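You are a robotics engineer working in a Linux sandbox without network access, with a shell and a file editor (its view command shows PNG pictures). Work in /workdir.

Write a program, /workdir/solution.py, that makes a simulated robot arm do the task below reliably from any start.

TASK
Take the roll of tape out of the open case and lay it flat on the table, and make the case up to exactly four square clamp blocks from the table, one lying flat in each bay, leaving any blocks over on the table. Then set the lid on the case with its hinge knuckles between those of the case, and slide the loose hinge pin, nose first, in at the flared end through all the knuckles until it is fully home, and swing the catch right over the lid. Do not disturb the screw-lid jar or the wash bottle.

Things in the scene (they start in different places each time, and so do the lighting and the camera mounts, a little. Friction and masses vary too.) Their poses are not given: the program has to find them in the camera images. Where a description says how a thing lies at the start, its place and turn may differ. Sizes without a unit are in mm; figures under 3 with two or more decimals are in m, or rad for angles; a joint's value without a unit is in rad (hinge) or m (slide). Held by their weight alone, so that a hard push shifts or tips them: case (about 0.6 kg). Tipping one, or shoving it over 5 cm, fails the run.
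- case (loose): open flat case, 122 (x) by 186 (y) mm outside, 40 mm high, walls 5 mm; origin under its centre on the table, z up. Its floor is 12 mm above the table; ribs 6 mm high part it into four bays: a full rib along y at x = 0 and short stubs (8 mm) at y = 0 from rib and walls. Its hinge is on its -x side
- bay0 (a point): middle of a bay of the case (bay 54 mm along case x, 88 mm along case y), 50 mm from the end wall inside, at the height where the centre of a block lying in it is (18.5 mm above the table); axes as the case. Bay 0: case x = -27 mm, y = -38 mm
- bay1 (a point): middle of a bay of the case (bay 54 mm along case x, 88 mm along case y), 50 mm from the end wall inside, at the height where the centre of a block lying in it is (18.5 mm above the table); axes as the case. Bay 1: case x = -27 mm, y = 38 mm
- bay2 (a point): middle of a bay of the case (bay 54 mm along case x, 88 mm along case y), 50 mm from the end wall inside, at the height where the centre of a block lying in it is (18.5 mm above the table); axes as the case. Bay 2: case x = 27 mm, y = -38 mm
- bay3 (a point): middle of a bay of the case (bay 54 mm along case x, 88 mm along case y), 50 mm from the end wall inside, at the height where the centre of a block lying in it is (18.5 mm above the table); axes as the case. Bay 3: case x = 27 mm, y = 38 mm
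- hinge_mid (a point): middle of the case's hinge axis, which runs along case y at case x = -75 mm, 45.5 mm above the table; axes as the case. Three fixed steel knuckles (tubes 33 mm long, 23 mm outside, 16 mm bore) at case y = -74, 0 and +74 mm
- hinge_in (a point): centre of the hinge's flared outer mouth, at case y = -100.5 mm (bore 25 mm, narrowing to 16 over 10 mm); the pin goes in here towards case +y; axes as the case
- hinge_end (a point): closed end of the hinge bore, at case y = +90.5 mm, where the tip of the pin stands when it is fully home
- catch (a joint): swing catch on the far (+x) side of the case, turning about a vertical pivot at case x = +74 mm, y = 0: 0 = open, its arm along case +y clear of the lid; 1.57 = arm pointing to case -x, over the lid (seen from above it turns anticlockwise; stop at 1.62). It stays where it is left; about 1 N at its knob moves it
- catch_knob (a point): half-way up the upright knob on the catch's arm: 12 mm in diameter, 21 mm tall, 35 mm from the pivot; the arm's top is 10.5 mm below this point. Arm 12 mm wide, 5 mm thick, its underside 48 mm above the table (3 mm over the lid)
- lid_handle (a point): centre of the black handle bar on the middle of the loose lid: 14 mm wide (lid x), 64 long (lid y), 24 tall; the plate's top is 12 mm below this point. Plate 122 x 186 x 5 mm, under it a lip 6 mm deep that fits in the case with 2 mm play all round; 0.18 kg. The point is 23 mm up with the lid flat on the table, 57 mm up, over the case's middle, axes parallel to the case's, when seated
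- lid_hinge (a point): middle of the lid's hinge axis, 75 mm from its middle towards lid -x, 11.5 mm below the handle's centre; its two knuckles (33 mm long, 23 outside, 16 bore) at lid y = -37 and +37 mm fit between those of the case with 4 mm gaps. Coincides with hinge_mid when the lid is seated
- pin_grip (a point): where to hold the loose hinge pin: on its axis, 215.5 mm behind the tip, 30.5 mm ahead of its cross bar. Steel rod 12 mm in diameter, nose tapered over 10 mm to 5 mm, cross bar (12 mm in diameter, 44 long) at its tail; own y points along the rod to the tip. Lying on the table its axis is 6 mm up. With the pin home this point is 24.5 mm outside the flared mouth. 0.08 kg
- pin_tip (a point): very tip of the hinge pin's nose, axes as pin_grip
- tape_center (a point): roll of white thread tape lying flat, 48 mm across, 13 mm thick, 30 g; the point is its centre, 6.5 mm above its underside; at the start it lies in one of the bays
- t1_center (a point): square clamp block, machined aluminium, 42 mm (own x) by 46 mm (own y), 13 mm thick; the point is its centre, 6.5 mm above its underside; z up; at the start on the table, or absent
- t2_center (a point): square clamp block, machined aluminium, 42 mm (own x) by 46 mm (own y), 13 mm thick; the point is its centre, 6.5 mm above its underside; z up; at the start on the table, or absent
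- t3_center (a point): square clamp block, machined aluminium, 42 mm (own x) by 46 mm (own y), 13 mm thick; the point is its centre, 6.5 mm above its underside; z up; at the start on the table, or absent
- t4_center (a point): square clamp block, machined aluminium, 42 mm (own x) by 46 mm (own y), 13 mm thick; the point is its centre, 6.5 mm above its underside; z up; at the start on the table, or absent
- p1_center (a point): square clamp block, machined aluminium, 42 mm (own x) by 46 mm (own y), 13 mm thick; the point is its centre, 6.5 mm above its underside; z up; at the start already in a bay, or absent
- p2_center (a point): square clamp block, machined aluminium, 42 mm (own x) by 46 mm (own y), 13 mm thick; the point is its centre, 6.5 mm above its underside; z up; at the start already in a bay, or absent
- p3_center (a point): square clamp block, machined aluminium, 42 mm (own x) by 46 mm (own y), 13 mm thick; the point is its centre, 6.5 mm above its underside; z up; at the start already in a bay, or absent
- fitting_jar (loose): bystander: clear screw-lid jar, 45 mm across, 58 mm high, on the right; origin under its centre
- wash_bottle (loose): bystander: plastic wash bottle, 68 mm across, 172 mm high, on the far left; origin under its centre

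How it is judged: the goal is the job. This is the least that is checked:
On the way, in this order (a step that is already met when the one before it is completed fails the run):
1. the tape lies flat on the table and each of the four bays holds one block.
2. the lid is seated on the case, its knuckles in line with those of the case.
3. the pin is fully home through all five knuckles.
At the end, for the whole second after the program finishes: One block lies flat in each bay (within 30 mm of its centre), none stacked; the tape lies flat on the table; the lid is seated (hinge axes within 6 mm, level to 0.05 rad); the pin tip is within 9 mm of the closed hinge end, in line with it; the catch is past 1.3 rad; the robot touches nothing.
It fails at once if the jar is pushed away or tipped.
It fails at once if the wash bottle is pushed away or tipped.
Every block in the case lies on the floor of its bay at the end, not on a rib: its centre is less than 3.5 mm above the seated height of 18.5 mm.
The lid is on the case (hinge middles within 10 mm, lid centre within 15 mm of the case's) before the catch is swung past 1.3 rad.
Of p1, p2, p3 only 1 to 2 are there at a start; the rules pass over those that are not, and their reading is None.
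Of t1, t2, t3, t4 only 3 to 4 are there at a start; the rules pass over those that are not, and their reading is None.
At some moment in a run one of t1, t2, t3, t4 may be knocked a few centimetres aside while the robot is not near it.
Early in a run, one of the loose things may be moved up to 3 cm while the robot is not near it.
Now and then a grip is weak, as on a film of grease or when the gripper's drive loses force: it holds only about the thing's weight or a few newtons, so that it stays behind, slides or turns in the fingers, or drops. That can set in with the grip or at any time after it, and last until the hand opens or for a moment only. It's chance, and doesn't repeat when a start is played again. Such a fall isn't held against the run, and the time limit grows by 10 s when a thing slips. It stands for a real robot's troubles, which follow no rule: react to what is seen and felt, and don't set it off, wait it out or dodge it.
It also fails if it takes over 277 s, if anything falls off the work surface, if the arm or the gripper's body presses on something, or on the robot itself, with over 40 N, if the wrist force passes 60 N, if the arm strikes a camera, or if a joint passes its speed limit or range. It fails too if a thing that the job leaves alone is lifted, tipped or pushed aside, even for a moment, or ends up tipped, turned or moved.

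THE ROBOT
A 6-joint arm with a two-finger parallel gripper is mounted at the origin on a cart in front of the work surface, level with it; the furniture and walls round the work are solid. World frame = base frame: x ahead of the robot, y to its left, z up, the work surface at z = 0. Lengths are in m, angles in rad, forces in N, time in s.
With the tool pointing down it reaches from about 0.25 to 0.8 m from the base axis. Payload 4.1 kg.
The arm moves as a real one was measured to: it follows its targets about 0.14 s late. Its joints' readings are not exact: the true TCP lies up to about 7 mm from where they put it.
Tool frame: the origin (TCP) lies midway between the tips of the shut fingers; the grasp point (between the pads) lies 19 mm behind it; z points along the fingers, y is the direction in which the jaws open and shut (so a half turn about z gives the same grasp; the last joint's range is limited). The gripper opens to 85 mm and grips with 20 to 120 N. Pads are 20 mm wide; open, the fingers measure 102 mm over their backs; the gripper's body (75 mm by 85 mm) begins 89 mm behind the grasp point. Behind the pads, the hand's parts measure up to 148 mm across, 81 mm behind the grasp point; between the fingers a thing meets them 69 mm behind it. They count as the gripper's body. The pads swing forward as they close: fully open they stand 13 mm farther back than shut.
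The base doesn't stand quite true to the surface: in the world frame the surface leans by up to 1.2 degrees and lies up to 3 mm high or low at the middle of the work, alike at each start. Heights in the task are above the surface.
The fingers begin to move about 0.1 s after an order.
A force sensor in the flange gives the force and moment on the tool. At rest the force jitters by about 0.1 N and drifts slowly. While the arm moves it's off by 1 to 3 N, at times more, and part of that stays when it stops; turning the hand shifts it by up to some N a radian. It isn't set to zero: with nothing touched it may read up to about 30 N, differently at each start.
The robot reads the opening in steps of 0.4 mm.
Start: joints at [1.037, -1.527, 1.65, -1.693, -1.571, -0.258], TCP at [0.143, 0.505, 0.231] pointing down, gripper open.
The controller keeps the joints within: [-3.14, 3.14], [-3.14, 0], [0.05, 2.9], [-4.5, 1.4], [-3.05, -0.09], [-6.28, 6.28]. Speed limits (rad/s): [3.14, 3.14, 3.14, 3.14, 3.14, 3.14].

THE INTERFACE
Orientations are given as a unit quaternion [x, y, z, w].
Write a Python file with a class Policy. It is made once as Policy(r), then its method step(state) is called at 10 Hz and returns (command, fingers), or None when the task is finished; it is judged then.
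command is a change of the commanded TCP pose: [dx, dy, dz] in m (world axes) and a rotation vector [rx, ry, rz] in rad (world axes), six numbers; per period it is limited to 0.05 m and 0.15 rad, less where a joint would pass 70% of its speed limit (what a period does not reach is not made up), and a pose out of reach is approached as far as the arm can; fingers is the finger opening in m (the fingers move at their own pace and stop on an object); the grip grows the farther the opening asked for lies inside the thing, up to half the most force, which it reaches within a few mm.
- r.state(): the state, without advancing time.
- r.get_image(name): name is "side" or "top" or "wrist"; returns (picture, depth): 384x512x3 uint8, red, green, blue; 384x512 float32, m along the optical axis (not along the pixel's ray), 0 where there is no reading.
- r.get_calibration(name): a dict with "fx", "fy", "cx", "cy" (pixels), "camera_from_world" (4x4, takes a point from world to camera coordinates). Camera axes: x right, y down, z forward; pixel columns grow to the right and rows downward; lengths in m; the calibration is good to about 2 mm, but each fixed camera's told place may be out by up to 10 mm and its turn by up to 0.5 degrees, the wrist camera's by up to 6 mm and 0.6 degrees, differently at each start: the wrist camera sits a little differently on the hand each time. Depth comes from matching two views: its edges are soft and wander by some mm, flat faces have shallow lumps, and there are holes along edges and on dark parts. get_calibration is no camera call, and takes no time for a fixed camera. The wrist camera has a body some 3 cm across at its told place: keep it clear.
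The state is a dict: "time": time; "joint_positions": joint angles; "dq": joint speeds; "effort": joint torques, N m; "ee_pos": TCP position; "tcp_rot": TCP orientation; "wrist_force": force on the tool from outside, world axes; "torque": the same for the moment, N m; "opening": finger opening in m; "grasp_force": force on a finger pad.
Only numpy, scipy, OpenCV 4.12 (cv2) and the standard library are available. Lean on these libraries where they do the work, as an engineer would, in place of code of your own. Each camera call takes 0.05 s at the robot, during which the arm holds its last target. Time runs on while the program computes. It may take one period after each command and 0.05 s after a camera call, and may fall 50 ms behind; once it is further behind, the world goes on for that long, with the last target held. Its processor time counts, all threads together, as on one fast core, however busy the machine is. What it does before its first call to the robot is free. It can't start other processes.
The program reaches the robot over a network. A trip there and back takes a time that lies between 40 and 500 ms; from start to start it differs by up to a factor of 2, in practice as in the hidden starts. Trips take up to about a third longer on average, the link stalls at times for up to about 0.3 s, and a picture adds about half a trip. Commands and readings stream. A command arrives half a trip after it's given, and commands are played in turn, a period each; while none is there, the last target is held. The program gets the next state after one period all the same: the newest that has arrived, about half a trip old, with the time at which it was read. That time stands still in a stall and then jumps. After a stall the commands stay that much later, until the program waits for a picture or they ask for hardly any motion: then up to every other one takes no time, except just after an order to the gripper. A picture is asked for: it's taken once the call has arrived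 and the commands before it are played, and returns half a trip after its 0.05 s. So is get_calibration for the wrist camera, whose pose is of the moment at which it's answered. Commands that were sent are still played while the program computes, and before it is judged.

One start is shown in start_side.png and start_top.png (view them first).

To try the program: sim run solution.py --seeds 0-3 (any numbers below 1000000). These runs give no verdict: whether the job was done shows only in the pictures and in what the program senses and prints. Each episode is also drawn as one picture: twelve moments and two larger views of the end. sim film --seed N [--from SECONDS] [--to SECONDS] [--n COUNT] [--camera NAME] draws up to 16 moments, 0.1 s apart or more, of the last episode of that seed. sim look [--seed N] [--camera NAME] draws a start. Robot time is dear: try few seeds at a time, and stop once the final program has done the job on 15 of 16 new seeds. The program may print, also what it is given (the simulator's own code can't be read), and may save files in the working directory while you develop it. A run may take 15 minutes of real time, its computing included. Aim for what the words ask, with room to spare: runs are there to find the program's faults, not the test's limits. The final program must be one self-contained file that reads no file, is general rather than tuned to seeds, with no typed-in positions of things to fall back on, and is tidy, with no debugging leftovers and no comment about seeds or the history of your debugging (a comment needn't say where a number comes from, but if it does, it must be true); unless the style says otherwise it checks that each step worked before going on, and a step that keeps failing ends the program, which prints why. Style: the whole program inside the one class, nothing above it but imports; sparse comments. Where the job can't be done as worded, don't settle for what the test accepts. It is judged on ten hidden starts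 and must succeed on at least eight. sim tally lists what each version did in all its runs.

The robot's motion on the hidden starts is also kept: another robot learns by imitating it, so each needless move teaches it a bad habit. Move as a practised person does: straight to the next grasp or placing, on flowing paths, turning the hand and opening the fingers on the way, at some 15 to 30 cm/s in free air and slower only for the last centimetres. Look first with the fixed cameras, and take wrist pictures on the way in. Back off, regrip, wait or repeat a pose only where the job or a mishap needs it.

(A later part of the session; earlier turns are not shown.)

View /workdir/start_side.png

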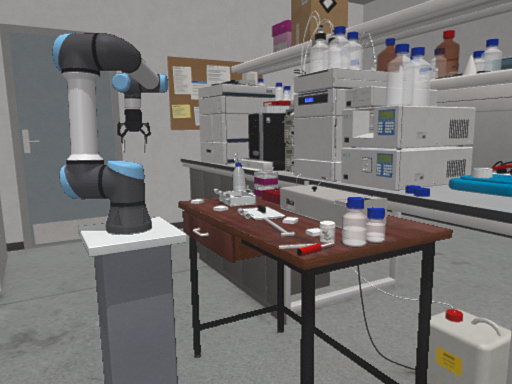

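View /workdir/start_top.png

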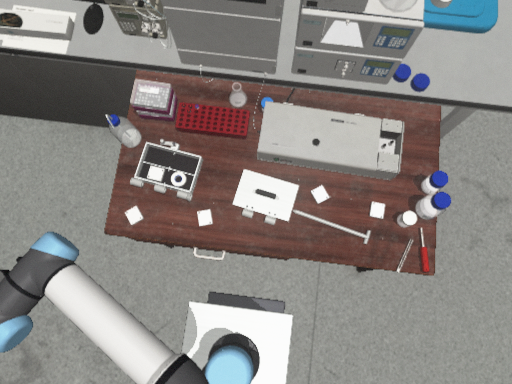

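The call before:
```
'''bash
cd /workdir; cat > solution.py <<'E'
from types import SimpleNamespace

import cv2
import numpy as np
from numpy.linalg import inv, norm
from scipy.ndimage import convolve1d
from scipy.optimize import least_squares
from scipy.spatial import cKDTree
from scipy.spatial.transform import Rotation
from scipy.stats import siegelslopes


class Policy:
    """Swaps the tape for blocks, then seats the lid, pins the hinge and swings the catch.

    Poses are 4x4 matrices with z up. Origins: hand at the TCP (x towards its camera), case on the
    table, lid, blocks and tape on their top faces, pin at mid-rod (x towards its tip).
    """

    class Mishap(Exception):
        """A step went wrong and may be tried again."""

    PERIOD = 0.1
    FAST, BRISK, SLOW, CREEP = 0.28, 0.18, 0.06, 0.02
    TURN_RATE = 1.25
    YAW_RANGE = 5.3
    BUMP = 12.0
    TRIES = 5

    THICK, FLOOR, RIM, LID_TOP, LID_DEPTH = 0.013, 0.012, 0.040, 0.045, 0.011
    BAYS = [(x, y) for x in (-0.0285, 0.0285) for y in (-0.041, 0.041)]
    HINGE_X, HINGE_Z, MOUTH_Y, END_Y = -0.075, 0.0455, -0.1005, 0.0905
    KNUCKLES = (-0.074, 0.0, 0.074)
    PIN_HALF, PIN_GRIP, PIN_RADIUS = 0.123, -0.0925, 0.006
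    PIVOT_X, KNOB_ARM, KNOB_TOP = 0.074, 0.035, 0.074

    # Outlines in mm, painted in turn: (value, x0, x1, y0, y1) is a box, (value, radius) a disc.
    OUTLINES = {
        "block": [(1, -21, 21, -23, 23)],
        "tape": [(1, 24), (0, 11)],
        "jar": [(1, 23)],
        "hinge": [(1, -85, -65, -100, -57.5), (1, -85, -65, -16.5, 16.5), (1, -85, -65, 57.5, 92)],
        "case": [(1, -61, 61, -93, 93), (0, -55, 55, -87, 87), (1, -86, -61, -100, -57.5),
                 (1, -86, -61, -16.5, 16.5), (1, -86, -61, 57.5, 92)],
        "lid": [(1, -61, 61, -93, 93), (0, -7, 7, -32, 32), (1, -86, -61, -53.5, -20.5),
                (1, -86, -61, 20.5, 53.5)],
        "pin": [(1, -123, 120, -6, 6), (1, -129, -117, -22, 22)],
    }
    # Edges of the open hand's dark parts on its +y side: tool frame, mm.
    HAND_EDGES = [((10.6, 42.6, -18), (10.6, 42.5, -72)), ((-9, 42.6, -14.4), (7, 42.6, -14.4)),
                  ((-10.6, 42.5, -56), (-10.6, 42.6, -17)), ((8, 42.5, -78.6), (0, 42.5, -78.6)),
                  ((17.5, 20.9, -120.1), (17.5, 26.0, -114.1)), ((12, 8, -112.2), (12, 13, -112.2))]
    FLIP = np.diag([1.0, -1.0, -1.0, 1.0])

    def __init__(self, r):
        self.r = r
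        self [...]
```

        tall = self.obstacles[self.obstacles[:, 3] > 0.08, :2]
        tall_gap = cKDTree(tall).query(spots[:, :2], distance_upper_bound=0.1)[0]
        cost = norm(spots - self.target[:3], axis=1)
        cost += 15 * np.maximum(0.065 - gap, 0) + 15 * np.maximum(0.095 - tall_gap, 0)
        cost += 0.3 * ((np.abs(local[:, 0] - self.HINGE_X) < 0.05) & (local[:, 1] < 0))
        cost += np.abs(norm(spots[:, :2], axis=1) - 0.53) > 0.2
        spot = self.commanded()
        spot[:3, 3] = spots[np.argmin(cost)]
        return self.laid_on(self.table, spot)

    def find_pieces_again(self):
        view = yield from self.look_down_on(self.case if self.lost_at is None else self.lost_at)
        if self.near_hand(self.case, 0.13):
            self.locate_case(view)
        found = self.note_pieces(view)
        if all(self.bay_of(p) is not None for p in found) or all(p.kind != "tape" for p in self.pieces):
            self.note_pieces((yield from self.stand_back()))

    # ---- Lid

    def seat_lid(self):
        if self.catch > 0.25:
            yield from self.swing_catch(0.0)
        grips = [self.pose(z=0.006, yaw=side * np.pi / 2) for side in (1, -1)]
        grip = min(grips, key=lambda g: self.turn_to(self.lid @ g) + abs(self.yaw(inv(self.case @ g) @ self.pin)))
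        yield from self.travel(self.lid @ grip @ self.pose(z=0.075), opening=0.036)
        view = self.look()
        self.lid = self.locate_lid(view, self.lid)
        if self.lid_is_seated(view):
            return
        self.note_obstacles(view)
        self.forget(self.lid, (-0.092, -0.098), (0.066, 0.098), 0.03)
        yield from self.take(self.lid @ grip, 0.036, 0.010, 0.019)

        load = [(-0.017, -0.093, 0.093, 0.087)]
        above = self.pose(z=self.KNOB_TOP + self.LID_DEPTH)
        yield from self.travel(self.case @ above @ grip, load=load)
        yield from self.pause(1)
        view = self.look()
        grip = inv(self.locate_lid(view, view.hand @ inv(grip))) @ view.hand
        self.locate_hinge(view)
        seated = self.case @ self.pose(z=self.LID_TOP + 0.0007)
        legs = [(seated @ self.pose(z=z) @ grip, speed)
                for z, speed in ((0.034, self.SLOW), (0.009, 2 * self.SLOW), (0.0, self.CREEP))]
        yield from self.glide(legs, feel=self.BUMP)
        yield from self.release(0.022)
        self.glance()
        view = self.look()
        self.lid = self.locate_lid(view, seated)
        if not self.lid_is_seated(view):
            raise self.Mishap("the lid did not drop into the case")

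    def lid_is_seated(self, view):
        corners = np.array([(x, y, 0) for x in (-0.061, 0.061) for y in (-0.093, 0.093)])
        heights = self.apply(inv(view.table) @ self.lid, corners)[:, 2]
        if np.abs(heights - self.LID_TOP).max() > 0.0035:
            return False
        self.locate_hinge(view)
        offset = inv(self.case) @ self.lid
        return norm(offset[:2, 3]) < 0.005 and abs(self.yaw(offset)) < 0.05

    def find_lid_again(self):
        if self.held_width:
            yield from self.put_down(self.lid @ self.pose(z=0.012))
        view = yield from self.look_down_on(self.lost_at)
        try:
            self.lid = self.locate_lid(view, self.lost_at, anywhere=True)
        except self.Mishap:
            self.lid = self.spot((yield from self.stand_back()), "lid")

    # ---- Pin

    def insert_pin(self):
        grip = self.pose(self.PIN_GRIP, 0, -0.0038)
        yield from self.travel(self.pin @ grip @ self.pose(-0.01, 0, 0.07), opening=0.04)
        view = self.look()
        self.pin = self.locate_pin(view, self.pin)
        self.note_obstacles(view)
        self.forget(self.pin, (-0.14, -0.03), (0.14, 0.03), 0.015)
        if self.pin_shortfall() is None:
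            yield from self.take(self.pin @ grip, 0.03, 0.008, 0.016)
            yield from self.carry_pin(self.pin_at(self.MOUTH_Y - 0.012) @ grip)
            yield from self.pause(1)
            grip = self.grip_on_pin(self.look())
            yield from self.push_pin(grip, [(self.MOUTH_Y - 0.008, self.SLOW), (self.MOUTH_Y + 0.02, 0.04),
                                            (0.025, 0.09)])
            view = self.look()
            grip = self.grip_on_pin(view)
        else:
            yield from self.take(self.pin @ grip, 0.03, 0.008, 0.016)
        yield from self.push_pin(grip, [(self.END_Y - 0.008, 0.09), (self.END_Y, 0.03)])
        yield from self.release(0.04)
        view = self.look()
        self.locate_closed_case(view)
        self.pin = self.locate_pin(view, view.hand @ inv(grip))
        shortfall = self.pin_shortfall()
        if shortfall is None or shortfall > 0.004:
            raise self.Mishap("the pin is not home")

    def pin_at(self, tip_y):
        return self.case @ self.pose(self.HINGE_X, tip_y - self.PIN_HALF, self.HINGE_Z, np.pi / 2)

    def pin_shortfall(self):
        """How far the pin's tip is from home, or None if the pin is not lodged in the hinge."""
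        x, y, z = (inv(self.case) @ self.pin @ self.pose(self.PIN_HALF))[:3, 3]
        if np.hypot(x - self.HINGE_X, z - self.HINGE_Z) > 0.012 or y < self.MOUTH_Y + 0.03:
            return None
        return self.END_Y - y

    def carry_pin(self, goal):
        """Picks the way round and the bend that keep the rod over the table and off tall things."""
        start, end = self.target, self.coordinates(goal, self.target[5])
        tall = cKDTree(self.obstacles[self.obstacles[:, 3] > 0.035, :2])
        surface = self.surface(self.overview)
        along = np.linspace(-0.03, 0.215, 8)
        options = []
        for yaw in end[5] + np.array([0, -2, 2]) * np.pi:
            if abs(yaw) > self.YAW_RANGE or abs(yaw - start[5]) > 4.5:
                continue
            for bend in np.linspace(-0.12, 0.12, 9):
                share = np.linspace(0, 1, 13)
                path = np.linspace(start, np.r_[end[:5], yaw], len(share))
                path[:, :2] += np.outer(np.sin(np.pi * share) * bend, self.case[:2, 0])
                heading = np.c_[np.cos(path[:, 5]), np.sin(path[:, 5])]
                rod = path[:, None, :2] + heading[:, None] * along[:, None]
                crowding = np.maximum(0.03 - tall.query(rod)[0].min(1), 0).sum()
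                heavy_part = rod[:, :6].reshape(-1, 2)
                pixels = self.project(self.overview, np.c_[heavy_part, np.full(len(heavy_part), start[2])])
                overhang = 1 - self.sample(surface, pixels).mean()
                options.append((0.1 * abs(yaw - start[5]) + abs(bend) + 10 * crowding + 5 * overhang, path))
        path = min(options, key=lambda option: option[0])[1]
        yield from self.follow(path, load=[(-0.003, -0.037, 0.19, 0.006)])

    def push_pin(self, grip, stops):
        tip_y = (inv(self.case) @ self.commanded() @ inv(grip))[1, 3] + self.PIN_HALF
        legs = [(self.pin_at(y) @ grip, speed) for y, speed in stops if y > tip_y]
        if legs:
            yield from self.glide(legs, feel=self.BUMP)

    def find_pin_again(self):
        if self.held_width:
            hand_y = (inv(self.case) @ self.commanded())[1, 3]
            overlap = hand_y + self.PIN_HALF - self.PIN_GRIP - self.MOUTH_Y + 0.02
            clear = self.commanded() @ self.pose(-max(overlap, 0))
            yield from self.glide([(clear, self.BRISK)])
            under = self.obstacles[norm(self.obstacles[:, :2] - clear[:2, 3], axis=1) < 0.05, 3]
            yield from self.put_down(self.laid_on(self.table, clear) @ self.pose(z=under.max(initial=0) + 0.007))
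        view = yield from self.look_down_on(self.lost_at @ self.pose(-self.PIN_GRIP))
        try:
            self.pin = self.locate_pin(view, self.lost_at @ self.pose(-self.PIN_GRIP), anywhere=True)
        except self.Mishap:
            self.pin = self.spot((yield from self.stand_back()), "pin")
        if not self.near_hand(self.case, 0.16):
            view = yield from self.look_down_on(self.case @ self.pose(self.HINGE_X, -0.05))
        self.locate_closed_case(view)

    # ---- Catch

    def close_catch(self):
        yield from self.swing_catch(1.57)
        view = self.look()
        self.locate_closed_case(view)
        if self.catch < 1.42:
            raise self.Mishap(f"the catch stands at {self.catch:.2f} rad")

    def swing_catch(self, angle):
        """Holds the knob and turns the hand with it about the pivot."""
        def hand(at, turn):
            knob = self.pose(self.PIVOT_X, yaw=at) @ self.pose(0, self.KNOB_ARM, self.KNOB_TOP - 0.014, turn)
            return self.case @ knob

        def cost(turn):
            room = min(self.room(hand(at, turn), 0.06, 0.03, tall) for at in np.linspace(self.catch, angle, 4))
            last_yaw = self.coordinates(hand(self.catch, turn), self.target[5])[5] + angle - self.catch
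            return (0.1 * self.turn_to(hand(self.catch, turn)) + 60 * max(0.012 - room, 0)
                    + 10 * (abs(last_yaw) > self.YAW_RANGE))

        tall = self.obstacles[self.obstacles[:, 3] > self.KNOB_TOP + 0.01]
        turn = min(np.arange(16) * np.pi / 8, key=cost)
        yield from self.travel(hand(self.catch, turn) @ self.pose(z=0.04), opening=0.03)
        view = self.look()
        if angle > self.catch:
            self.locate_closed_case(view)
        self.locate_catch(view)
        yield from self.take(hand(self.catch, turn), 0.03, 0.008, 0.016)
        yield from self.glide([(hand(at, turn), self.SLOW) for at in np.linspace(self.catch, angle, 12)[1:]],
                              feel=1.5 * self.BUMP)
        yield from self.release(0.018)
        yield from self.glide([(self.commanded() @ self.pose(z=0.05), self.BRISK)])
        self.catch = 0.0

    def find_catch_again(self):
        self.locate_closed_case((yield from self.look_down_on(self.case)))

    # ---- Motion

    def commanded(self):
        return self.matrix(self.target)

    def near_hand(self, pose, distance):
        return norm(pose[:2, 3] - self.target[:2]) < distance

    def turn_to(self, pose):
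        return abs(self.coordinates(pose, self.target[5])[5] - self.target[5])

    def command(self, target):
        turn = Rotation.from_matrix(self.matrix(target)[:3, :3] @ self.commanded()[:3, :3].T)
        change = np.r_[target[:3] - self.target[:3], turn.as_rotvec()]
        self.target = target
        return change, self.fingers

    def pause(self, periods):
        for _ in range(periods):
            yield self.command(self.target)

    def glide(self, legs, feel=None, opening=None):
        """Flows through (pose, speed) legs. Backs off and returns False on a force over `feel`."""
        points, times = [self.target], [0.0]
        for goal, speed in legs:
            point = self.coordinates(goal, points[-1][5]) if goal.ndim == 2 else goal
            change = point - points[-1]
            times.append(times[-1] + max(norm(change[:3]) / speed, norm(change[3:]) / self.TURN_RATE, 1e-6))
            points.append(point)
        count = int(np.ceil(times[-1] / self.PERIOD))
        clock = np.arange(-1, count + 3) * times[-1] / count
        path = np.column_stack([np.interp(clock, times, column) for column in np.transpose(points)])
        path = convolve1d(path, np.array([1, 3, 4, 3, 1]) / 12, axis=0, mode="nearest")
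        rest = self.state["wrist_force"]
        for moment, target in zip(clock, path):
            if opening is not None and moment >= times[1]:
                self.fingers = opening
            yield self.command(target)
            self.check_hold()
            force = self.state["wrist_force"] - rest
            if feel and norm(force) > feel:
                back = self.coordinates(self.hand_pose(self.state), self.target[5])
                back[:3] += 0.0015 * force / norm(force)
                yield self.command(back)
                return False
        return True

    def check_hold(self):
        if not self.held_width:
            return
        if self.state["opening"] < self.held_width - 0.005:
            self.held_width = None
            raise self.Mishap("it slipped out of the fingers")
        self.lost_at = self.hand_pose(self.state)

    def travel(self, goal, opening=None, load=()):
        path = np.linspace(self.target, self.coordinates(goal, self.target[5]), 13)
        yield from self.follow(path, opening, load)

    def follow(self, path, opening=None, load=()):
        """Follows a path, arched just enough for the hand and its load to clear what is below."""
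        boxes = self.hand_boxes(opening or self.fingers) + list(load)
        path = path.copy()
        end = path[-1].copy()
        for point in path:
            near = self.obstacles[norm(self.obstacles[:, :2] - point[:2], axis=1) < 0.24]
            for box, gap in zip(boxes, self.gaps(self.matrix(point), boxes, near)):
                point[2] = max(point[2], near[gap < 0.018, 2].max(initial=-1) - box[0] + 0.018)
        path[0, 2] = max(path[0, 2], min(self.target[2] + 0.035, end[2]))
        rising, falling = np.maximum.accumulate(path[:, 2]), np.maximum.accumulate(path[::-1, 2])[::-1]
        path[:, 2] = np.minimum(np.r_[rising[1:], rising[-1]], np.r_[falling[0], falling[:-1]])
        legs = [(path[0], self.BRISK)] + [(point, self.FAST) for point in path[1:]] + [(end, self.BRISK)]
        yield from self.glide(legs, opening=opening)

    def lower(self, goal):
        height = max((inv(goal) @ self.commanded())[2, 3], 0.01)
        legs = [(goal @ self.pose(z=min(height, 0.06)), self.BRISK), (goal @ self.pose(z=0.01), self.BRISK),
                (goal, self.SLOW)]
        return (yield from self.glide(legs, feel=self.BUMP))

    def take(self, grip, opening, narrowest, widest):
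        self.fingers = opening
        self.lost_at = grip
        if not (yield from self.lower(grip)):
            raise self.Mishap("the fingers met something on the way down")
        self.fingers = max(narrowest - 0.008, 0.0)
        for _ in range(15):
            before = self.state
            yield from self.pause(1)
            still = self.state["time"] > before["time"] and before["opening"] - self.state["opening"] < 0.001
            if still and self.state["grasp_force"] > 0:
                break
        if not narrowest < self.state["opening"] < widest:
            width = self.state["opening"]
            yield from self.release(max(opening - width, 0.006))
            raise self.Mishap(f"the fingers closed to {width * 1000:.0f} mm")
        self.held_width = self.state["opening"]

    def release(self, by):
        self.held_width = None
        self.fingers = min(self.state["opening"] + by, 0.085)
        for _ in range(15):
            yield from self.pause(1)
            if self.state["opening"] > self.fingers - min(0.7 * by, 0.02):
                break

    def put_down(self, place):
        goal = self.commanded()
        goal[:3, 3] = place[:3, 3]
        yield from self.lower(goal)
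        yield from self.release(0.02)

    def look_down_on(self, place):
        here = self.laid_on(self.table, self.commanded())
        there = here.copy()
        there[:2, 3] = place[:2, 3]
        height = (inv(here) @ self.commanded())[2, 3]
        yield from self.glide([(here @ self.pose(z=max(height, 0.12)), self.BRISK),
                               (there @ self.pose(-0.04, 0, 0.17), self.FAST)], opening=0.085)
        view = self.look()
        self.note_obstacles(view)
        return view

    def stand_back(self):
        yield from self.travel(self.home)
        view = self.look("top")
        self.note_obstacles(view)
        return view

    # ---- Obstacles: rows of x, y, z and height above the table

    @staticmethod
    def hand_boxes(opening):
        """Rows of underside height, least x, greatest x and half width, in the hand's frame."""
        return [(0.0, -0.011, 0.011, opening / 2 + 0.0085), (0.045, -0.014, 0.014, opening / 2 + 0.016),
                (0.07, -0.02, 0.02, 0.063 + 0.13 * opening), (0.105, -0.038, 0.038, 0.043),
                (0.172, -0.045, 0.083, 0.045)]

    def gaps(self, hand, boxes, points):
        x, y, _ = self.apply(inv(hand), points[:, :3]).T
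        gaps = []
        for _, x0, x1, half in boxes:
            dx, dy = np.maximum(x0 - x, x - x1), np.abs(y) - half
            gaps.append(np.where((dx > 0) & (dy > 0), np.hypot(dx, dy), np.maximum(dx, dy)))
        return gaps

    def room(self, hand, tips, opening, points):
        """Least sideways gap round a hand whose tips are `tips` above the table; bulky parts want more."""
        points = points[norm(points[:, :2] - hand[:2, 3], axis=1) < 0.12]
        boxes = self.hand_boxes(opening)
        return min(gap[points[:, 3] > tips + (box[0] - 0.008 if box[0] else 0.001)].min(initial=1)
                   - (0.008 if box[0] else 0) for box, gap in zip(boxes, self.gaps(hand, boxes, points)))

    def note_obstacles(self, view):
        old = self.obstacles
        hidden = self.sample(view.open, self.project(view, old[:, :3])) < 1
        things = (view.height > 0.009) | (view.light & (view.height > 0.003))
        things &= (view.open > 0) & (view.depth > 0)
        stride = 3 if view.close_up else 1
        new = np.dstack([view.points, view.height])[::stride, ::stride][things[::stride, ::stride]]
        new = new[np.abs(norm(new[:, :2], axis=1) - 0.55) < 0.3]
        if not view.close_up and len(old):
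            # The case is known better from close up.
            hidden |= norm(old[:, :2] - self.case[:2, 3], axis=1) < 0.12
            new = new[norm(new[:, :2] - self.case[:2, 3], axis=1) >= 0.12]
        new = new[np.argsort(-new[:, 3])]
        cells = np.round(new[:, :2] / (0.003 if view.close_up else 0.006)) @ (1000, 1)
        self.obstacles = np.vstack([old[hidden], new[np.unique(cells, return_index=True)[1]]])

    def forget(self, pose, low, high, top):
        local = self.apply(inv(pose), self.obstacles[:, :3])
        inside = ((local[:, :2] > low) & (local[:, :2] < high)).all(1) & (local[:, 2] < top)
        self.obstacles = self.obstacles[~inside]

    # ---- Pictures

    def look(self, name="wrist"):
        picture = self.r.get_image(name)
        self.state = self.r.state()
        view = self.make_view(name, *picture)
        if view.close_up:
            self.table = view.table
        return view

    def glance(self):
        """Catches up, through the top camera, with whatever has been moved."""
        view = self.look("top")
        self.note_obstacles(view)
        self.note_pieces(view)

    def make_view(self, name, colour, depth):
        view = SimpleNamespace(close_up=name == "wrist", depth=depth, hand=self.hand_pose(self.state))
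        view.lens, rays = self.lenses[name]
        view.camera = view.hand @ self.mounts[name] if view.close_up else self.mounts[name]
        view.points = cv2.transform(rays * cv2.merge([depth] * 3), view.camera[:3])
        red, view.grey, _ = cv2.split(cv2.GaussianBlur(colour.astype(np.float32), (3, 3), 0.7))
        wood = red > 1.2 * view.grey + 3
        view.table = self.fit_table(view.points[::4, ::4][(wood & (depth > 0))[::4, ::4]])
        view.height = cv2.transform(view.points, inv(view.table)[2:3])
        holes = depth == 0
        view.height[holes] = -1
        view.height[holes] = cv2.dilate(view.height, np.ones((5, 5)))[holes]
        if view.close_up:
            view.light = ~wood & (view.grey > 50)
            robot = self.hand_mask(view)
        else:
            view.light = ~wood & (view.grey > 2.1 * np.median(view.grey[wood]))
            robot = cv2.dilate((view.height > 0.2).astype(np.uint8), np.ones((13, 13)))
            for z in np.linspace(0, 0.2, 6):
                centre = self.project(view, self.apply(view.hand, np.array([[0, 0, z]])))[0]
                cv2.circle(robot, centre.astype(int).tolist(), 32, 1, -1)
        view.open = 1 - robot.astype(np.float32)
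        return view

    def hand_mask(self, view):
        mask = (view.depth < 0.135).astype(np.uint8)
        mask[:230] = 0
        mask = cv2.dilate(cv2.erode(mask, np.ones((5, 5))), np.ones((17, 17)))
        inner = self.state["opening"] / 2
        tips = 0.013 * (inner / 0.0425) ** 3
        for side in (1, -1):
            corners = [(x, side * y, z) for x in (-0.013, 0.0135) for y in (inner - 0.002, inner + 0.011)
                       for z in (tips, tips + 0.07)]
            pixels = self.project(view, self.apply(view.hand, np.array(corners)))
            cv2.fillConvexPoly(mask, cv2.convexHull(np.round(pixels).astype(np.int32)), 1)
        return mask

    def fit_table(self, points):
        points = points[np.abs(points[:, 2]) < 0.035]
        if len(points) < 100:
            return self.table
        return self.fit_plane(points[np.abs(points[:, 2] - np.median(points[:, 2])) < 0.015])

    def fit_plane(self, points):
        kept = points = points.astype(float)
        for _ in range(4):
            centre = kept.mean(0)
            normal = np.linalg.eigh(np.cov(kept.T))[1][:, 0]
            error = np.abs((points - centre) @ normal)
            kept = points[error <= 3.5 * np.median(error)]
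        return self.frame(centre, normal if normal[2] > 0 else -normal, np.array([1.0, 0, 0]))

    @staticmethod
    def surface(view):
        return ((view.height > -0.02) & (view.height < 0.2)).astype(np.float32)

    def calibrate_wrist(self, view):
        """Corrects the camera's mount from where it sees the open hand."""
        one_side = np.array(self.HAND_EDGES) / 1000
        edges = np.vstack([one_side, one_side[:, ::-1] * (1, -1, 1)])
        tool = view.hand @ self.FLIP
        view.open[:] = 1
        seen = self.fit_edges(view, tool, edges, (15, 8, 4, 3, 3), [0.004] * 3 + [0.005] * 3, solid=False)
        self.mounts["wrist"] = self.FLIP @ inv(seen) @ view.camera

    def calibrate_top(self, view, near):
        """Shifts the top camera so that it agrees with the wrist camera on the table's outline."""
        cell, half, reach = 0.002, 0.16, 0.036
        centre = self.laid_on(view.table, near.table)
        known = self.rectify(near, near.open, near.table, half, cell)
        if near.table is self.table or known.mean() < 0.1:
            return
        patch = self.rectify(near, self.surface(near), near.table, half, cell)
        whole = self.rectify(view, self.surface(view), centre, half + reach, cell)
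        best = cv2.minMaxLoc(cv2.matchTemplate(whole - 0.5, (patch - 0.5) * known, cv2.TM_CCORR))[3]
        found = centre @ self.pose(*(np.array(best) * cell - reach))
        self.mounts["top"] = self.pose(*(near.table - found)[:3, 3]) @ self.mounts["top"]

    # ---- Finding things

    def spot(self, view, name):
        """Searches the whole table in a top picture."""
        height = {"case": self.RIM, "lid": self.LID_DEPTH, "pin": self.PIN_RADIUS}[name]
        evidence = self.evidence(view, view.light & (view.height > -0.01) & (view.height < 0.075))
        step = 0.07 if name == "pin" else 0.14
        _, pose = self.match(view, evidence, view.table @ self.pose(z=height), name,
                             np.arange(-np.pi, np.pi, step), (0.28, 0.52), 0.006)
        score, pose = self.match(view, evidence, pose, name, self.fan(0.12, 0.03, both_ways=True), 0.016, 0.002)
        if score < 0.45:
            raise self.Mishap(f"the {name} is not in sight")
        return pose @ self.pose(z=-height) if name == "case" else pose

    def locate_case(self, view):
        evidence = self.evidence(view, view.height > 0.032, view.height > 0.064)
        rim = self.laid_on(view.table, self.case) @ self.pose(z=self.RIM)
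        score, rim = self.match(view, evidence, rim, "case", self.fan(0.24, 0.04), 0.05, 0.002)
        if score < 0.2:
            raise self.Mishap("the case is not where it was")
        edges = np.vstack([self.box_edges(0.061, 0.093), self.box_edges(0.056, 0.088)[:, ::-1]])
        self.case = self.fit_edges(view, rim, edges, (4, 2.5, 2)) @ self.pose(z=-self.RIM)
        self.locate_catch(view)

    def locate_hinge(self, view):
        """Follows the case by its knuckles while the lid hides its rim."""
        evidence = self.evidence(view, view.light & (view.height > 0.048), view.height > 0.064)
        level = self.laid_on(view.table, self.case) @ self.pose(z=self.HINGE_Z)
        score, found = self.match(view, evidence, level, "hinge", self.fan(0.2, 0.04), 0.016, 0.002)
        if score > 0.2 and norm((inv(level) @ found @ self.pose(self.HINGE_X))[:2, 3] - (self.HINGE_X, 0)) > 0.005:
            level = found
        axis = self.pose(self.HINGE_X, yaw=np.pi / 2)
        edges = []
        for y in self.KNUCKLES:
            edges.append(self.rod_edges(view, level @ axis, y - 0.014, y + 0.014, 0.0115)[1])
        edges += [[(0.0165, -0.004, 0.0108), (0.0165, 0.006, 0.0108)],
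                  [(0.0575, 0.006, 0.0108), (0.0575, -0.004, 0.0108)],
                  [(-0.0165, 0.006, 0.0108), (-0.0165, -0.004, 0.0108)],
                  [(-0.0575, -0.004, 0.0108), (-0.0575, 0.006, 0.0108)]]
        level = self.fit_edges(view, level, self.apply(axis, np.array(edges)), (4, 2.5))
        self.case = level @ self.pose(z=-self.HINGE_Z)

    def locate_closed_case(self, view):
        offset = inv(self.lid) @ self.case
        self.lid = self.locate_lid(view, self.lid)
        self.case = self.laid_on(view.table, self.lid @ offset)
        self.locate_catch(view)

    def locate_catch(self, view):
        top = (np.abs(view.height - self.KNOB_TOP) < 0.006) & (view.open > 0) & (view.depth > 0) & view.light
        x, y, _ = self.apply(inv(self.case @ self.pose(self.PIVOT_X)), view.points[top]).T
        knob = (np.abs(np.hypot(x, y) - self.KNOB_ARM) < 0.009) & (x < 0.015) & (y > -0.012)
        if np.count_nonzero(knob) > 40 and max(x[knob].std(), y[knob].std()) < 0.005:
            self.catch = np.arctan2(-x[knob].mean(), y[knob].mean())

    def locate_lid(self, view, guess, anywhere=False):
        faces = self.flat_faces(view, guess[:3, 3], 0.2 if anywhere else 0.11) & (view.height < 0.13)
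        count, labels, stats, _ = cv2.connectedComponentsWithStats(faces.astype(np.uint8))
        best = 0.0, guess
        for label in 1 + np.argsort(-stats[1:, cv2.CC_STAT_AREA])[:3 if anywhere else 1]:
            if stats[label, cv2.CC_STAT_AREA] < 1500:
                break
            plane = self.fit_plane(view.points[::3, ::3][labels[::3, ::3] == label])
            off = cv2.transform(view.points, inv(plane)[2:3])
            evidence = self.evidence(view, view.light & (((off > -0.006) & (off < 0.016)) | (view.depth == 0)))
            _, pose = self.match(view, evidence, self.laid_on(plane, guess), "lid",
                                 self.fan(np.pi if anywhere else 0.4, 0.1), 0.14 if anywhere else 0.06, 0.004)
            found = self.match(view, evidence, pose, "lid", self.fan(0.06, 0.02, anywhere), 0.008, 0.002)
            best = max(best, found, key=lambda option: option[0])
        if best[0] < 0.2:
            raise self.Mishap("the lid is not where it should be")
        return self.fit_edges(view, best[1], self.box_edges(0.061, 0.093), (5, 2.5, 2))

    def locate_pin(self, view, guess, anywhere=False):
        lodged = not anywhere and (inv(view.table) @ guess)[2, 3] > 0.02
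        evidence = self.evidence(view, view.light & (view.height > 0.002))
        on_case = self.project(view, self.apply(self.case @ self.pose(-0.013, -0.004, self.HINGE_Z),
                                                self.box_edges(0.076, 0.098)[:, 0]))
        cv2.fillConvexPoly(evidence, np.round(on_case).astype(np.int32), 0)
        flat = self.laid_on(view.table, guess) @ self.pose(z=self.PIN_RADIUS)
        score, pose = self.match(view, evidence, guess if lodged else flat, "pin",
                                 self.fan(np.pi if anywhere else 0.36, 0.04), 0.12 if anywhere else 0.06, 0.003)
        line = self.rod_line(view, pose, -0.11, 0.11, evidence)
        if score < 0.1 or line is None:
            raise self.Mishap("the pin is not where it should be")
        local = inv(view.table) @ line
        if abs(local[2, 0]) < 0.025 and local[2, 3] < 0.009:
            line = self.laid_on(view.table, line) @ self.pose(z=self.PIN_RADIUS)
        _, pose = self.match(view, evidence, line, "pin", self.fan(0.02, 0.02), (0.04, 0.008), 0.002)
        bar = self.pose(-self.PIN_HALF, yaw=np.pi / 2)
        edges = np.vstack([self.rod_edges(view, pose, -0.112, 0.11, self.PIN_RADIUS),
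                           self.apply(bar, self.rod_edges(view, pose @ bar, -0.02, 0.02, self.PIN_RADIUS))])
        return self.fit_edges(view, pose, edges, (4, 3))

    def rod_line(self, view, pose, start, end, evidence):
        """The rod's pose as corrected by the depth along its ridge."""
        pixels = self.project(view, self.apply(pose, np.outer(np.linspace(start, end, 60), (1, 0, 0))))
        good = (self.sample(evidence, pixels) > 0.4) & (self.sample(view.depth, pixels) > 0)
        if np.count_nonzero(good) < 15:
            return None
        x, y, z = self.apply(inv(pose), self.sample(view.points, pixels)[good]).T
        (dy, y0), (dz, z0) = siegelslopes(y, x), siegelslopes(z, x)
        return pose @ self.frame(np.array([0, y0, z0 - self.PIN_RADIUS]), np.array([-dz, 0, 1]), np.array([1, dy, dz]))

    def grip_on_pin(self, view):
        """The hand's pose on the pin it holds."""
        pose = view.hand @ self.pose(-self.PIN_GRIP, 0, 0.0038)
        pose = self.rod_line(view, pose, self.PIN_GRIP + 0.018, self.PIN_GRIP + 0.085, self.evidence(view, view.light))
        if pose is None or abs((inv(view.hand) @ pose)[2, 0]) > 0.08 or abs((inv(pose) @ view.hand)[2, 3]) > 0.01:
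            raise self.Mishap("the pin has turned in the fingers")
        edges = self.rod_edges(view, pose, self.PIN_GRIP + 0.015, self.PIN_GRIP + 0.085, self.PIN_RADIUS)
        return inv(self.fit_edges(view, pose, edges, (4, 3))) @ view.hand

    def note_pieces(self, view):
        """Adds the blocks and tape in view, and drops those that are seen to have gone."""
        found = self.find_pieces(view, view.table[:3, 3], 0.7)
        if not view.close_up:
            found = [p for p in found if not any(
                q.close_up and norm(p.pose[:2, 3] - q.pose[:2, 3]) < 0.02 for q in self.pieces)]
        ring = self.box_edges(0.012, 0.012)[:, 0]
        kept = []
        for piece in self.pieces:
            pixels = self.project(view, self.apply(piece.pose, ring))
            lower = self.sample(view.height, pixels) < piece.height - 0.008
            gone = np.count_nonzero(lower & (self.sample(view.open, pixels) > 0)) >= (3 if view.close_up else 4)
            gone &= view.close_up or not self.in_case(piece.pose)
            if not gone and all(norm(p.pose[:3, 3] - piece.pose[:3, 3]) > 0.03 for p in found):
                kept.append(piece)
        self.pieces = kept + found
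        return found

    def find_pieces(self, view, centre, radius):
        faces = (self.flat_faces(view, centre, radius) & ((view.height < 0.075) | (radius < 0.1))).astype(np.uint8)
        count, labels, stats, _ = cv2.connectedComponentsWithStats(faces)
        pieces = []
        for label in 1 + np.argsort(-stats[1:, cv2.CC_STAT_AREA]):
            left, top, width, rows, area = stats[label]
            if area < 40:
                break
            window = np.s_[top:top + rows, left:left + width]
            points = view.points[window][labels[window] == label]
            pixel_area = (norm(points[0] - view.camera[:3, 3]) / view.lens[0, 0]) ** 2
            while area * pixel_area < 0.006:
                for piece in pieces:
                    local = np.abs(self.apply(inv(piece.pose), points))
                    points = points[(local > (0.028, 0.028, 2 * piece.doubt)).any(1)]
                piece = self.fit_piece(view, points) if len(points) * pixel_area > 0.0002 else None
                if piece is None or any(norm(piece.pose[:3, 3] - p.pose[:3, 3]) < 0.012 for p in pieces):
                    break
                pieces.append(piece)
        return [p for p in pieces if p.kind != "jar"]

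    def fit_piece(self, view, points):
        plane = self.fit_plane(points[::1 + len(points) // 400])
        height = (inv(view.table) @ plane)[2, 3]
        if plane[2, 2] < 0.6 or (self.in_case(plane) and height < self.FLOOR + 0.007):
            return None
        if view.close_up:
            off = cv2.transform(view.points, inv(plane)[2:3])
            evidence = self.evidence(view, view.light & (off > -0.005), off > 0.006)
        elif height > 0.035:
            return None
        else:
            plane[:3, :3] = view.table[:3, :3]
            evidence = self.evidence(view, view.light)
        options = [(*self.match(view, evidence, plane, kind, turns, 0.03, 0.002), kind)
                   for kind, turns in (("block", np.arange(10) * np.pi / 20), ("tape", [0]), ("jar", [0]))]
        score, pose, kind = max(options, key=lambda option: option[0])
        if kind == "jar" and height < 0.045:
            score, pose, kind = max(options[:2], key=lambda option: option[0])
        if score < 0.55:
            return None
        if view.close_up and kind == "block":
            pose = self.fit_edges(view, pose, self.box_edges(0.022, 0.022), (5, 4), slack=3)
        elif view.close_up:
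            angles = np.linspace(0, 2 * np.pi, 25)
            rim = 0.024 * np.c_[np.cos(angles), np.sin(angles), 0 * angles]
            pose = self.fit_edges(view, pose, np.stack([rim[:-1], rim[1:]], 1), (4, 3))
        local = inv(view.table) @ pose
        return SimpleNamespace(kind=kind, pose=pose, height=local[2, 3], level=norm(local[:2, 2]) < 0.075, score=score,
                               doubt=0.0025 if view.close_up else 0.007, close_up=view.close_up,
                               seen=self.state["time"])

    def flat_faces(self, view, centre, radius):
        offset = cv2.transform(view.points, np.c_[np.eye(3), -centre])
        near = cv2.transform(offset * offset, np.ones((1, 3))) < radius ** 2
        faces = view.light & (view.height > 0.004) & (view.open > 0)
        if view.close_up:
            smooth = cv2.GaussianBlur(view.height, (5, 5), 1.2)
            rise = cv2.magnitude(cv2.Sobel(smooth, -1, 1, 0), cv2.Sobel(smooth, -1, 0, 1)) / 8
            faces &= rise * view.lens[0, 0] < 0.9 * (view.camera[2, 3] - view.height)
        return cv2.morphologyEx(faces.astype(np.uint8), cv2.MORPH_OPEN, np.ones((3, 3))).astype(bool) & near

    # ---- Model fitting

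    @staticmethod
    def paint(parts):
        """An outline at 1 mm a pixel, and the same with zero mean about its edges."""
        half = 24 + int(max(np.hypot(max(np.abs(p[1:3])), max(np.abs(p[-2:]))) for p in parts))
        y, x = np.mgrid[-half:half + 1, -half:half + 1]
        shape = np.zeros(x.shape, np.float32)
        for value, *size in parts:
            if len(size) == 1:
                shape[np.hypot(x, y) <= size[0]] = value
            else:
                shape[(x >= size[0]) & (x <= size[1]) & (y >= size[2]) & (y <= size[3])] = value
        stencil = cv2.GaussianBlur(shape, (0, 0), 2) - cv2.GaussianBlur(shape, (0, 0), 7)
        return stencil[12:-12, 12:-12] / (stencil * shape).sum()

    @staticmethod
    def evidence(view, present, hidden=False):
        """+0.5 where a thing may be, -0.5 where it is not, 0 where the camera cannot tell."""
        return (present.astype(np.float32) - 0.5) * view.open * np.logical_not(hidden)

    @staticmethod
    def fan(half, step, both_ways=False):
        turns = np.arange(-half, half + step / 2, step)
        return np.r_[turns, turns + np.pi] if both_ways else turns

    def rectify(self, view, image, plane, half, cell):
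        nx, ny = np.round(np.broadcast_to(half, 2) / cell).astype(int).tolist()
        grid = np.array([[cell, 0, -nx * cell], [0, cell, -ny * cell], [0, 0, 1]])
        homography = view.lens @ (inv(view.camera) @ plane)[:3, [0, 1, 3]] @ grid
        return cv2.warpPerspective(image, homography, (2 * nx + 1, 2 * ny + 1),
                                   flags=cv2.INTER_LINEAR | cv2.WARP_INVERSE_MAP)

    def match(self, view, evidence, guess, name, turns, reach, cell):
        """Score (1 for a perfect, whole outline) and pose of the best match in the guess's plane."""
        stencil = self.stencils[name]
        middle = len(stencil) // 2
        size = round(middle * 0.001 / cell)
        steps = np.round(np.broadcast_to(reach, 2) / cell)
        image = self.rectify(view, evidence, guess, (steps + size) * cell, cell)
        options = []
        for turn in turns:
            warp = cv2.getRotationMatrix2D((middle, middle), -np.degrees(turn), 0.001 / cell)
            warp[:, 2] += size - middle
            template = cv2.warpAffine(stencil, warp, (2 * size + 1, 2 * size + 1))
            _, score, _, place = cv2.minMaxLoc(cv2.matchTemplate(image, template, cv2.TM_CCORR))
            options.append((score, place, turn))
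        score, place, turn = max(options)
        return score * (cell / 0.001) ** 2, guess @ self.pose(*((place - steps) * cell), yaw=turn)

    def fit_edges(self, view, pose, edges, reaches, spread=(0.004, 0.004, 0, 0, 0, 0.05), slack=0.5, solid=True):
        """Pulls model edges, bright on their left, onto the picture's; reaches and slack in pixels."""
        counts = np.clip(norm(edges[:, 1] - edges[:, 0], axis=1) / 0.003, 4 if solid else 14, 40).astype(int)
        share = np.concatenate([np.linspace(0.06, 0.94, n) for n in counts])[:, None]
        starts, ends = np.repeat(edges, counts, axis=0).transpose(1, 0, 2)
        model = starts + share * (ends - starts)
        moves = np.diag(spread)[np.nonzero(spread)]
        for reach in reaches:
            points = self.apply(pose, model)
            pixels = self.project(view, points)
            along = self.project(view, self.apply(pose, model + 0.01 * (ends - starts))) - pixels
            across = along[:, ::-1] * (1, -1) / norm(along, axis=1)[:, None]
            steps = np.arange(-reach - 0.5, reach + 0.6, 0.25)
            probes = (pixels[:, None] + across[:, None] * steps[:, None]).astype(np.float32)
            profile = cv2.remap(view.grey, probes, None, cv2.INTER_CUBIC, borderMode=cv2.BORDER_REPLICATE)
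            rise = profile[:, 4:] - profile[:, :-4]
            peak = steps[2:-2][rise.argmax(1)]
            weight = np.maximum(rise - 0.6 * rise.max(1)[:, None], 1e-9) * (np.abs(steps[2:-2] - peak[:, None]) < 1.6)
            shift = weight @ steps[2:-2] / weight.sum(1)
            good = (rise.max(1) > 6) & (np.abs(peak) < reach) & (self.sample(view.open, pixels) > 0)
            if solid:
                good &= self.sample(view.height, pixels) < self.apply(inv(view.table), points)[:, 2] + 0.011
            if np.count_nonzero(good) < 8:
                break
            slopes = np.column_stack([
                ((self.project(view, self.apply(pose @ self.nudge(move / 100), model)) - pixels) * across).sum(1) * 100
                for move in moves])
            system = np.vstack([slopes[good], 0.5 * np.eye(len(moves))])
            wanted = np.r_[shift[good], np.zeros(len(moves))]
            fit = least_squares(lambda x: system @ x - wanted, np.zeros(len(moves)), lambda x: system.copy(),
                                loss="soft_l1", f_scale=slack, ftol=1e-3)
            pose = pose @ self.nudge(fit.x @ moves)
        return pose

    @staticmethod
    def box_edges(half_x, half_y):
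        corners = np.array([(-1, -1, 0), (1, -1, 0), (1, 1, 0), (-1, 1, 0)]) * (half_x, half_y, 0)
        return np.stack([corners, np.roll(corners, -1, axis=0)], 1)

    @staticmethod
    def rod_edges(view, pose, start, end, radius):
        """The -y and +y silhouettes of a cylinder along the pose's x axis."""
        _, y, z = (inv(pose) @ view.camera)[:3, 3]
        side = radius * np.array([0, z, -y]) / np.hypot(y, z)
        axis = np.array([(start, 0, 0), (end, 0, 0)])
        return np.array([axis - side, axis[::-1] + side])

    # ---- Geometry

    def project(self, view, points):
        rays = self.apply(inv(view.camera), points) @ view.lens.T
        return rays[:, :2] / np.maximum(rays[:, 2:], 0.001)

    @staticmethod
    def sample(image, pixels):
        """Nearest pixels' values, zero outside the picture."""
        columns, rows = np.round(pixels).astype(int).T
        inside = (columns >= 0) & (columns < image.shape[1]) & (rows >= 0) & (rows < image.shape[0])
        values = image[rows * inside, columns * inside]
        values[~inside] = 0
        return values

    @staticmethod
    def apply(pose, points):
        return points @ pose[:3, :3].T + pose[:3, 3]

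    @staticmethod
    def pose(x=0.0, y=0.0, z=0.0, yaw=0.0):
        c, s = np.cos(yaw), np.sin(yaw)
        return np.array([[c, -s, 0, x], [s, c, 0, y], [0, 0, 1, z], [0, 0, 0, 1]])

    @staticmethod
    def yaw(pose):
        return np.arctan2(pose[1, 0] - pose[0, 1], pose[0, 0] + pose[1, 1])

    @staticmethod
    def frame(origin, up, ahead):
        left = np.cross(up, ahead)
        axes = np.column_stack([np.cross(left, up), left, up])
        return np.vstack([np.c_[axes / norm(axes, axis=0), origin], (0, 0, 0, 1)])

    def laid_on(self, plane, pose):
        local = inv(plane) @ pose
        return plane @ self.pose(*local[:2, 3], yaw=self.yaw(local))

    def nudge(self, change):
        pose = self.pose(*change[:3])
        pose[:3, :3] = cv2.Rodrigues(np.array(change[3:], float))[0]
        return pose

    def hand_pose(self, state):
        return self.nudge(np.r_[state["ee_pos"], Rotation.from_quat(state["tcp_rot"]).as_rotvec()]) @ self.FLIP

    def coordinates(self, pose, near_yaw):
        """x, y, z, two tilts, and the yaw nearest to near_yaw that the last joint allows."""
        yaws = self.yaw(pose) + np.array([-2, 0, 2]) * np.pi
        yaw = min(yaws[np.abs(yaws) < self.YAW_RANGE], key=lambda a: abs(a - near_yaw))
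        tilt = Rotation.from_matrix((pose @ self.pose(yaw=-yaw))[:3, :3]).as_rotvec()
        return np.r_[pose[:3, 3], tilt[:2], yaw]

    def matrix(self, coordinates):
        return self.nudge(np.r_[coordinates[:5], 0]) @ self.pose(yaw=coordinates[5])
E
cat > off.py <<'E'
import pickle,glob,cv2,numpy as np,os,time
cv2.setNumThreads(1)
from solution import Policy
from numpy.linalg import inv
np.set_printoptions(precision=1,suppress=True,linewidth=170)
class Fake:
    def __init__(s,d): s.d=d
    def state(s): return s.d['st']
    def get_image(s,n): return s.d[n][:2]
    def get_calibration(s,n): return s.d[n][2]
def f(p,T): return np.r_[T[:3,3]*1e3,np.degrees(p.yaw(T))]
def draw(p,v,im,T,hx,hy,col,k=1):
    px=p.project(v,p.apply(T,np.vstack([p.box_edges(hx,hy)[:,0],[0,0,0],[hx,0,0]])));px=((px+.5)*k-.5)*16
    cv2.polylines(im,[px[:4].astype(np.int32),px[4:].astype(np.int32)],True,col,1,cv2.LINE_AA,4)
def drawall(p,v,im,k):
    im=cv2.resize(im[...,::-1],None,fx=k,fy=k,interpolation=cv2.INTER_CUBIC)
    draw(p,v,im,p.case@p.pose(z=.04),.061,.093,(0,255,0),k);draw(p,v,im,p.lid,.061,.093,(255,0,0),k);draw(p,v,im,p.pin,.123,.006,(0,255,255),k)
    for q in p.pieces: draw(p,v,im,q.pose,.022,.022,(0,0,255) if q.kind=='block' else (255,0,255),k)
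    return im
if __name__=='__main__':
    fs=sorted(glob.glob('data/cap_*.pkl'),key=os.path.getmtime);ims=[]
    for fn in fs:
        d=pickle.load(open(fn,'rb'));p=Policy(Fake(d));t=time.process_time();p.first_look();t=time.process_time()-t
        v=p.overview
        m=(v.grey<45)&(v.height>.07)&(v.height<.13)&(abs(v.points[...,1]+.17)<.06)&(abs(v.points[...,0]-.67)<.04)
        print('%.2f'%t,(p.mounts['top']-inv(d['top'][2]['camera_from_world']))[:3,3]*1e3,'knob',v.points[m].mean(0)*1e3,f(p,p.case),[(q.kind[0],round(q.score,2),int(q.height*1e3)) for q in p.pieces],len(p.obstacles))
        ims.append(drawall(p,v,d['top'][0],1.7)[190:460,150:780])
    cv2.imwrite('a.png',np.vstack([np.hstack(ims[i:i+3]) for i in range(0,18,3)]))
    d=pickle.load(open(fs[0],'rb'));p=Policy(Fake(d));p.first_look();ims=[]
    print(f(p,p.case),f(p,p.lid),f(p,p.pin))
    for q in pickle.load(open('data/ex_76008702.pkl','rb'))[1][2:-1]:
        p.state=q['b'];t=time.process_time();v=p.make_view('wrist',q['im'],q['d']);t1=time.process_time()
        if 'case' in q['tag']: p.locate_case(v);r=f(p,p.case),p.catch;c=p.case;p.locate_hinge(v);r+=(f(p,p.case),);p.case=c
        if 'lid' in q['tag']: p.lid=p.locate_lid(v,p.lid);r=f(p,p.lid)
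        if 'pin' in q['tag']: p.pin=p.locate_pin(v,p.pin);r=f(p,p.pin)
        if 'tab' in q['tag']: r=f(p,p.laid_on(v.table,v.hand))
        t2=time.process_time();p.note_obstacles(v);t3=time.process_time();P=p.note_pieces(v);t4=time.process_time()
        print(q['tag'],np.diff([t,t1,t2,t3,t4])*1e3,r);print('     ',[(x.kind,round(x.score,2),round(x.height*1e3,1),f(p,x.pose)) for x in P])
        if not q['tag'].endswith('mv'): ims.append(drawall(p,v,(q['im']+(1-v.open[...,None])*[0,0,60]).clip(0,255).astype(np.uint8),1.6))
    cv2.imwrite('b.png',np.vstack([np.hstack(ims[i:i+2]) for i in range(0,6,2)]))
E
OMP_NUM_THREADS=1 python3 off.py | sed 's/np.float64//g; s/array//g'
```

```text
0.63 [ 1.9 16.   7.1] knob [ 666.8 -156.2  124.7] [554.7 219.4  12.6   1.1] [('t', 0.73, 29), ('b', 0.78, 23), ('b', 0.88, 10), ('b', 0.82, 10), ('b', 0.87, 10), ('b', 0.88, 10)] 5992
0.56 [-10.    8.   -1.4] knob [ 661.9 -155.4  116.5] [558.5 291.9  11.2  -8.1] [('b', 0.62, 28), ('b', 0.9, 11), ('b', 0.78, 12), ('b', 0.81, 10), ('b', 0.8, 9)] 6000
0.52 [-6.  14.  -1.2] knob [ 662.6 -152.2  119.8] [531.6 146.4  10.1 -11.6] [('b', 0.88, 10), ('b', 0.83, 11), ('b', 0.86, 10)] 5927
0.58 [7.9 3.9 5.7] knob [ 664.5 -148.9  116.9] [565.9 244.3  12.    9.1] [('b', 0.87, 10), ('b', 0.91, 11), ('b', 0.9, 11), ('b', 0.89, 10)] 5903
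0.61 [ 3.9  5.9 12.5] knob [ 658.5 -158.5  119.7] [509.6 351.2  11.7  -9.8] [('b', 0.63, 21), ('b', 0.6, 21), ('b', 0.93, 11), ('b', 0.81, 12), ('b', 0.83, 9), ('t', 0.84, 24)] 5910
0.55 [ 1.9 15.9  8.9] knob [ 657.5 -148.4  118.1] [521.7 330.7  11.9  -5.3] [('b', 0.73, 21), ('b', 0.81, 13), ('b', 0.81, 11), ('b', 0.89, 10), ('b', 0.82, 11), ('t', 0.82, 20)] 5890
0.64 [-14.   12.    1.2] knob [ 659.1 -148.8  121.3] [504.  299.9  12.6   4.5] [('b', 0.64, 31), ('t', 0.75, 30), ('b', 0.83, 12), ('b', 0.89, 11), ('b', 0.89, 10)] 5945
0.61 [ 1.9 16.   4.3] knob [nan nan nan] [553.8 265.2  13.   -3.5] [('b', 0.74, 28), ('b', 0.83, 10), ('b', 0.89, 10), ('b', 0.87, 10), ('t', 0.83, 21)] 5809
0.66 [ 1.9 11.9  8.1] knob [ 665.8 -159.9  121.1] [535.9 215.6  11.6   6.2] [('b', 0.7, 29), ('t', 0.73, 29), ('b', 0.8, 12), ('b', 0.91, 11), ('b', 0.8, 10), ('b', 0.82, 10)] 5936
0.68 [-2.2  9.9  8.7] knob [ 665.7 -155.   120.1] [568.3 256.1  15.3  -5.3] [('b', 0.62, 31), ('t', 0.74, 28), ('b', 0.74, 22), ('b', 0.91, 10), ('b', 0.89, 11), ('b', 0.83, 9), ('b', 0.8, 8)] 5936
0.64 [-2.1  7.9  8.3] knob [ 663.4 -155.3  114.3] [570.3 225.2  11.   -8.1] [('t', 0.68, 26), ('b', 0.79, 13), ('b', 0.88, 11), ('b', 0.79, 12)] 5914
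0.65 [11.9 15.9  7. ] knob [ 662.5 -149.   123.4] [553.  240.8  10.6  -9.8] [('b', 0.6, 31), ('t', 0.77, 22), ('b', 0.55, 23), ('b', 0.8, 12), ('b', 0.8, 9), ('b', 0.79, 11)] 5960
0.55 [-6.1  5.9  9.4] knob [ 659.8 -155.3  115.9] [567.1 288.2  12.8  -7.1] [('b', 0.89, 11), ('b', 0.8, 12), ('b', 0.79, 10)] 6025
0.65 [-6.   8.   1.8] knob [nan nan nan] [548.7 249.8  12.1  -5.3] [('t', 0.72, 34), ('b', 0.72, 22), ('b', 0.82, 13), ('b', 0.79, 13), ('b', 0.8, 11), ('b', 0.8, 10)] 5930
0.63 [5.9 2.  5.8] knob [ 670.5 -151.9  117.8] [576.1 230.2  11.7   7.9] [('b', 0.88, 9), ('b', 0.89, 11), ('b', 0.83, 10)] 5865
0.64 [ 5.9 20.   6.3] knob [ 662.4 -151.9  126.4] [498.4 312.6  11.9  -3.5] [('b', 0.77, 23), ('b', 0.91, 12), ('b', 0.83, 11), ('t', 0.86, 22), ('b', 0.8, 11), ('b', 0.82, 10)] 5990
0.67 [ 2.  10.   3.5] knob [ 660.8 -149.1  121.6] [537.2 305.3  12.   -9.8] [('t', 0.75, 28), ('b', 0.81, 11), ('b', 0.79, 21), ('b', 0.8, 10), ('b', 0.92, 10), ('b', 0.91, 11)] 5971
0.65 [12.   6.   4.1] knob [nan nan nan] [549.6 253.9  10.5  -3.5] [('b', 0.68, 24), ('t', 0.83, 28), ('b', 0.76, 20), ('b', 0.8, 12), ('b', 0.91, 10), ('b', 0.81, 11)] 5890
[554.7 219.4  12.6   1.1] [524.7  -8.1  22.4 -11.6] [ 440.2 -248.6   15.5   94.4]
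case90_mv [ 16.  119.5   8.8 108.1] (([562.6, 210. ,   7. ,   3.9]), (0.2720406950045935), ([562.8, 209.8,   7. ,   3.7]))
      [('tape', 0.91, (24.9), ([533.5, 244.1,  31.4,   0.3]))]
case90 [ 17.7 125.    9.1  96.2] (([556.3, 209.9,  10.7,   2.4]), (0.2540040299905539), ([556.6, 209.6,  10.7,   2.2]))
      [('tape', 0.89, (24.9), ([528.1, 244.7,  35.2,  -0.4]))]
case0_mv [ 16.  125.9   9.5 113.5] (([555.1, 210. ,  10.7,   1.3]), (0.24545176199687324), ([555. , 209.9,  10.7,   1.2]))
      [('tape', 0.88, (25.1), ([528. , 244.8,  35.3,  -0.3]))]
case0 [ 15.8 113.3   9.7 176.2] (([555.2, 210.9,  10.7,   2.3]), (0.2426408550772717), ([555.2, 210.8,  10.7,   2.3]))
      [('block', 0.89, (25.1), ([582.8, 174.4,  36.3,   0.9])), ('tape', 0.9, (25.0), ([527.5, 245.2,  35.2,  -0.1]))]
case0l_mv [ 15.6 114.3   9.9  35. ] (([554.8, 211. ,   2.8,   2.3]), (0.24200805899908498), ([554.7, 211. ,   2.8,   2.3]))
      []
case0l [ 15.2 115.8  10.5  85.4] (([555.1, 211.1,  10.6,   2.3]), (0.24189658798005098), ([555. , 211.1,  10.6,   2.3]))
      []
lid_mv [15.1 61.1  8.8 73.5] [521.9 -20.9  18.7  -9.2]
      []
lid [16.1 63.8  8.8 55. ] [522.5 -19.7  18.3 -10.2]
      []
pin_mv [15.  74.8  9.4 50.3] [ 439.7 -272.6   10.4   95. ]
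      [('block', 0.93, (13.0), ([ 538.7, -214.1,   19. ,   16.2]))]
pin [16.4 80.8  9.5 51.1] [ 439.4 -263.5   10.    95.1]
      [('block', 0.94, (13.0), ([ 538.3, -205.4,   18.6,   16.6]))]
tab [17.2  0.3  7.6 71.1] [ 351.4 -280.1    2.1   90. ]
      [('block', 0.83, (12.9), ([ 532.4, -205.7,   17.5,   14. ]))]
tab [18.2  0.3  9.  37.5] [ 351.7 -120.2    3.3    0. ]
      []
tab [15.2  0.3  8.9 57.3] [342.1  90.1   5.  -89.9]
      []
tab [ 15.4   0.3  11.8 192.8] [ 562.    70.3    8.9 -179.9]
      [('block', 0.57, (12.9), ([413.6, 150.8,  18.9,  16.9])), ('tape', 0.88, (24.9), ([527.3, 244.1,  33.6,   0.7]))]
/workdir/off.py:26: RuntimeWarning: Mean of empty slice.
  print('%.2f'%t,(p.mounts['top']-inv(d['top'][2]['camera_from_world']))[:3,3]*1e3,'knob',v.points[m].mean(0)*1e3,f(p,p.case),[(q.kind[0],round(q.score,2),int(q.height*1e3)) for q in p.pieces],len(p.obstacles))
  ret = um.true_divide(
```

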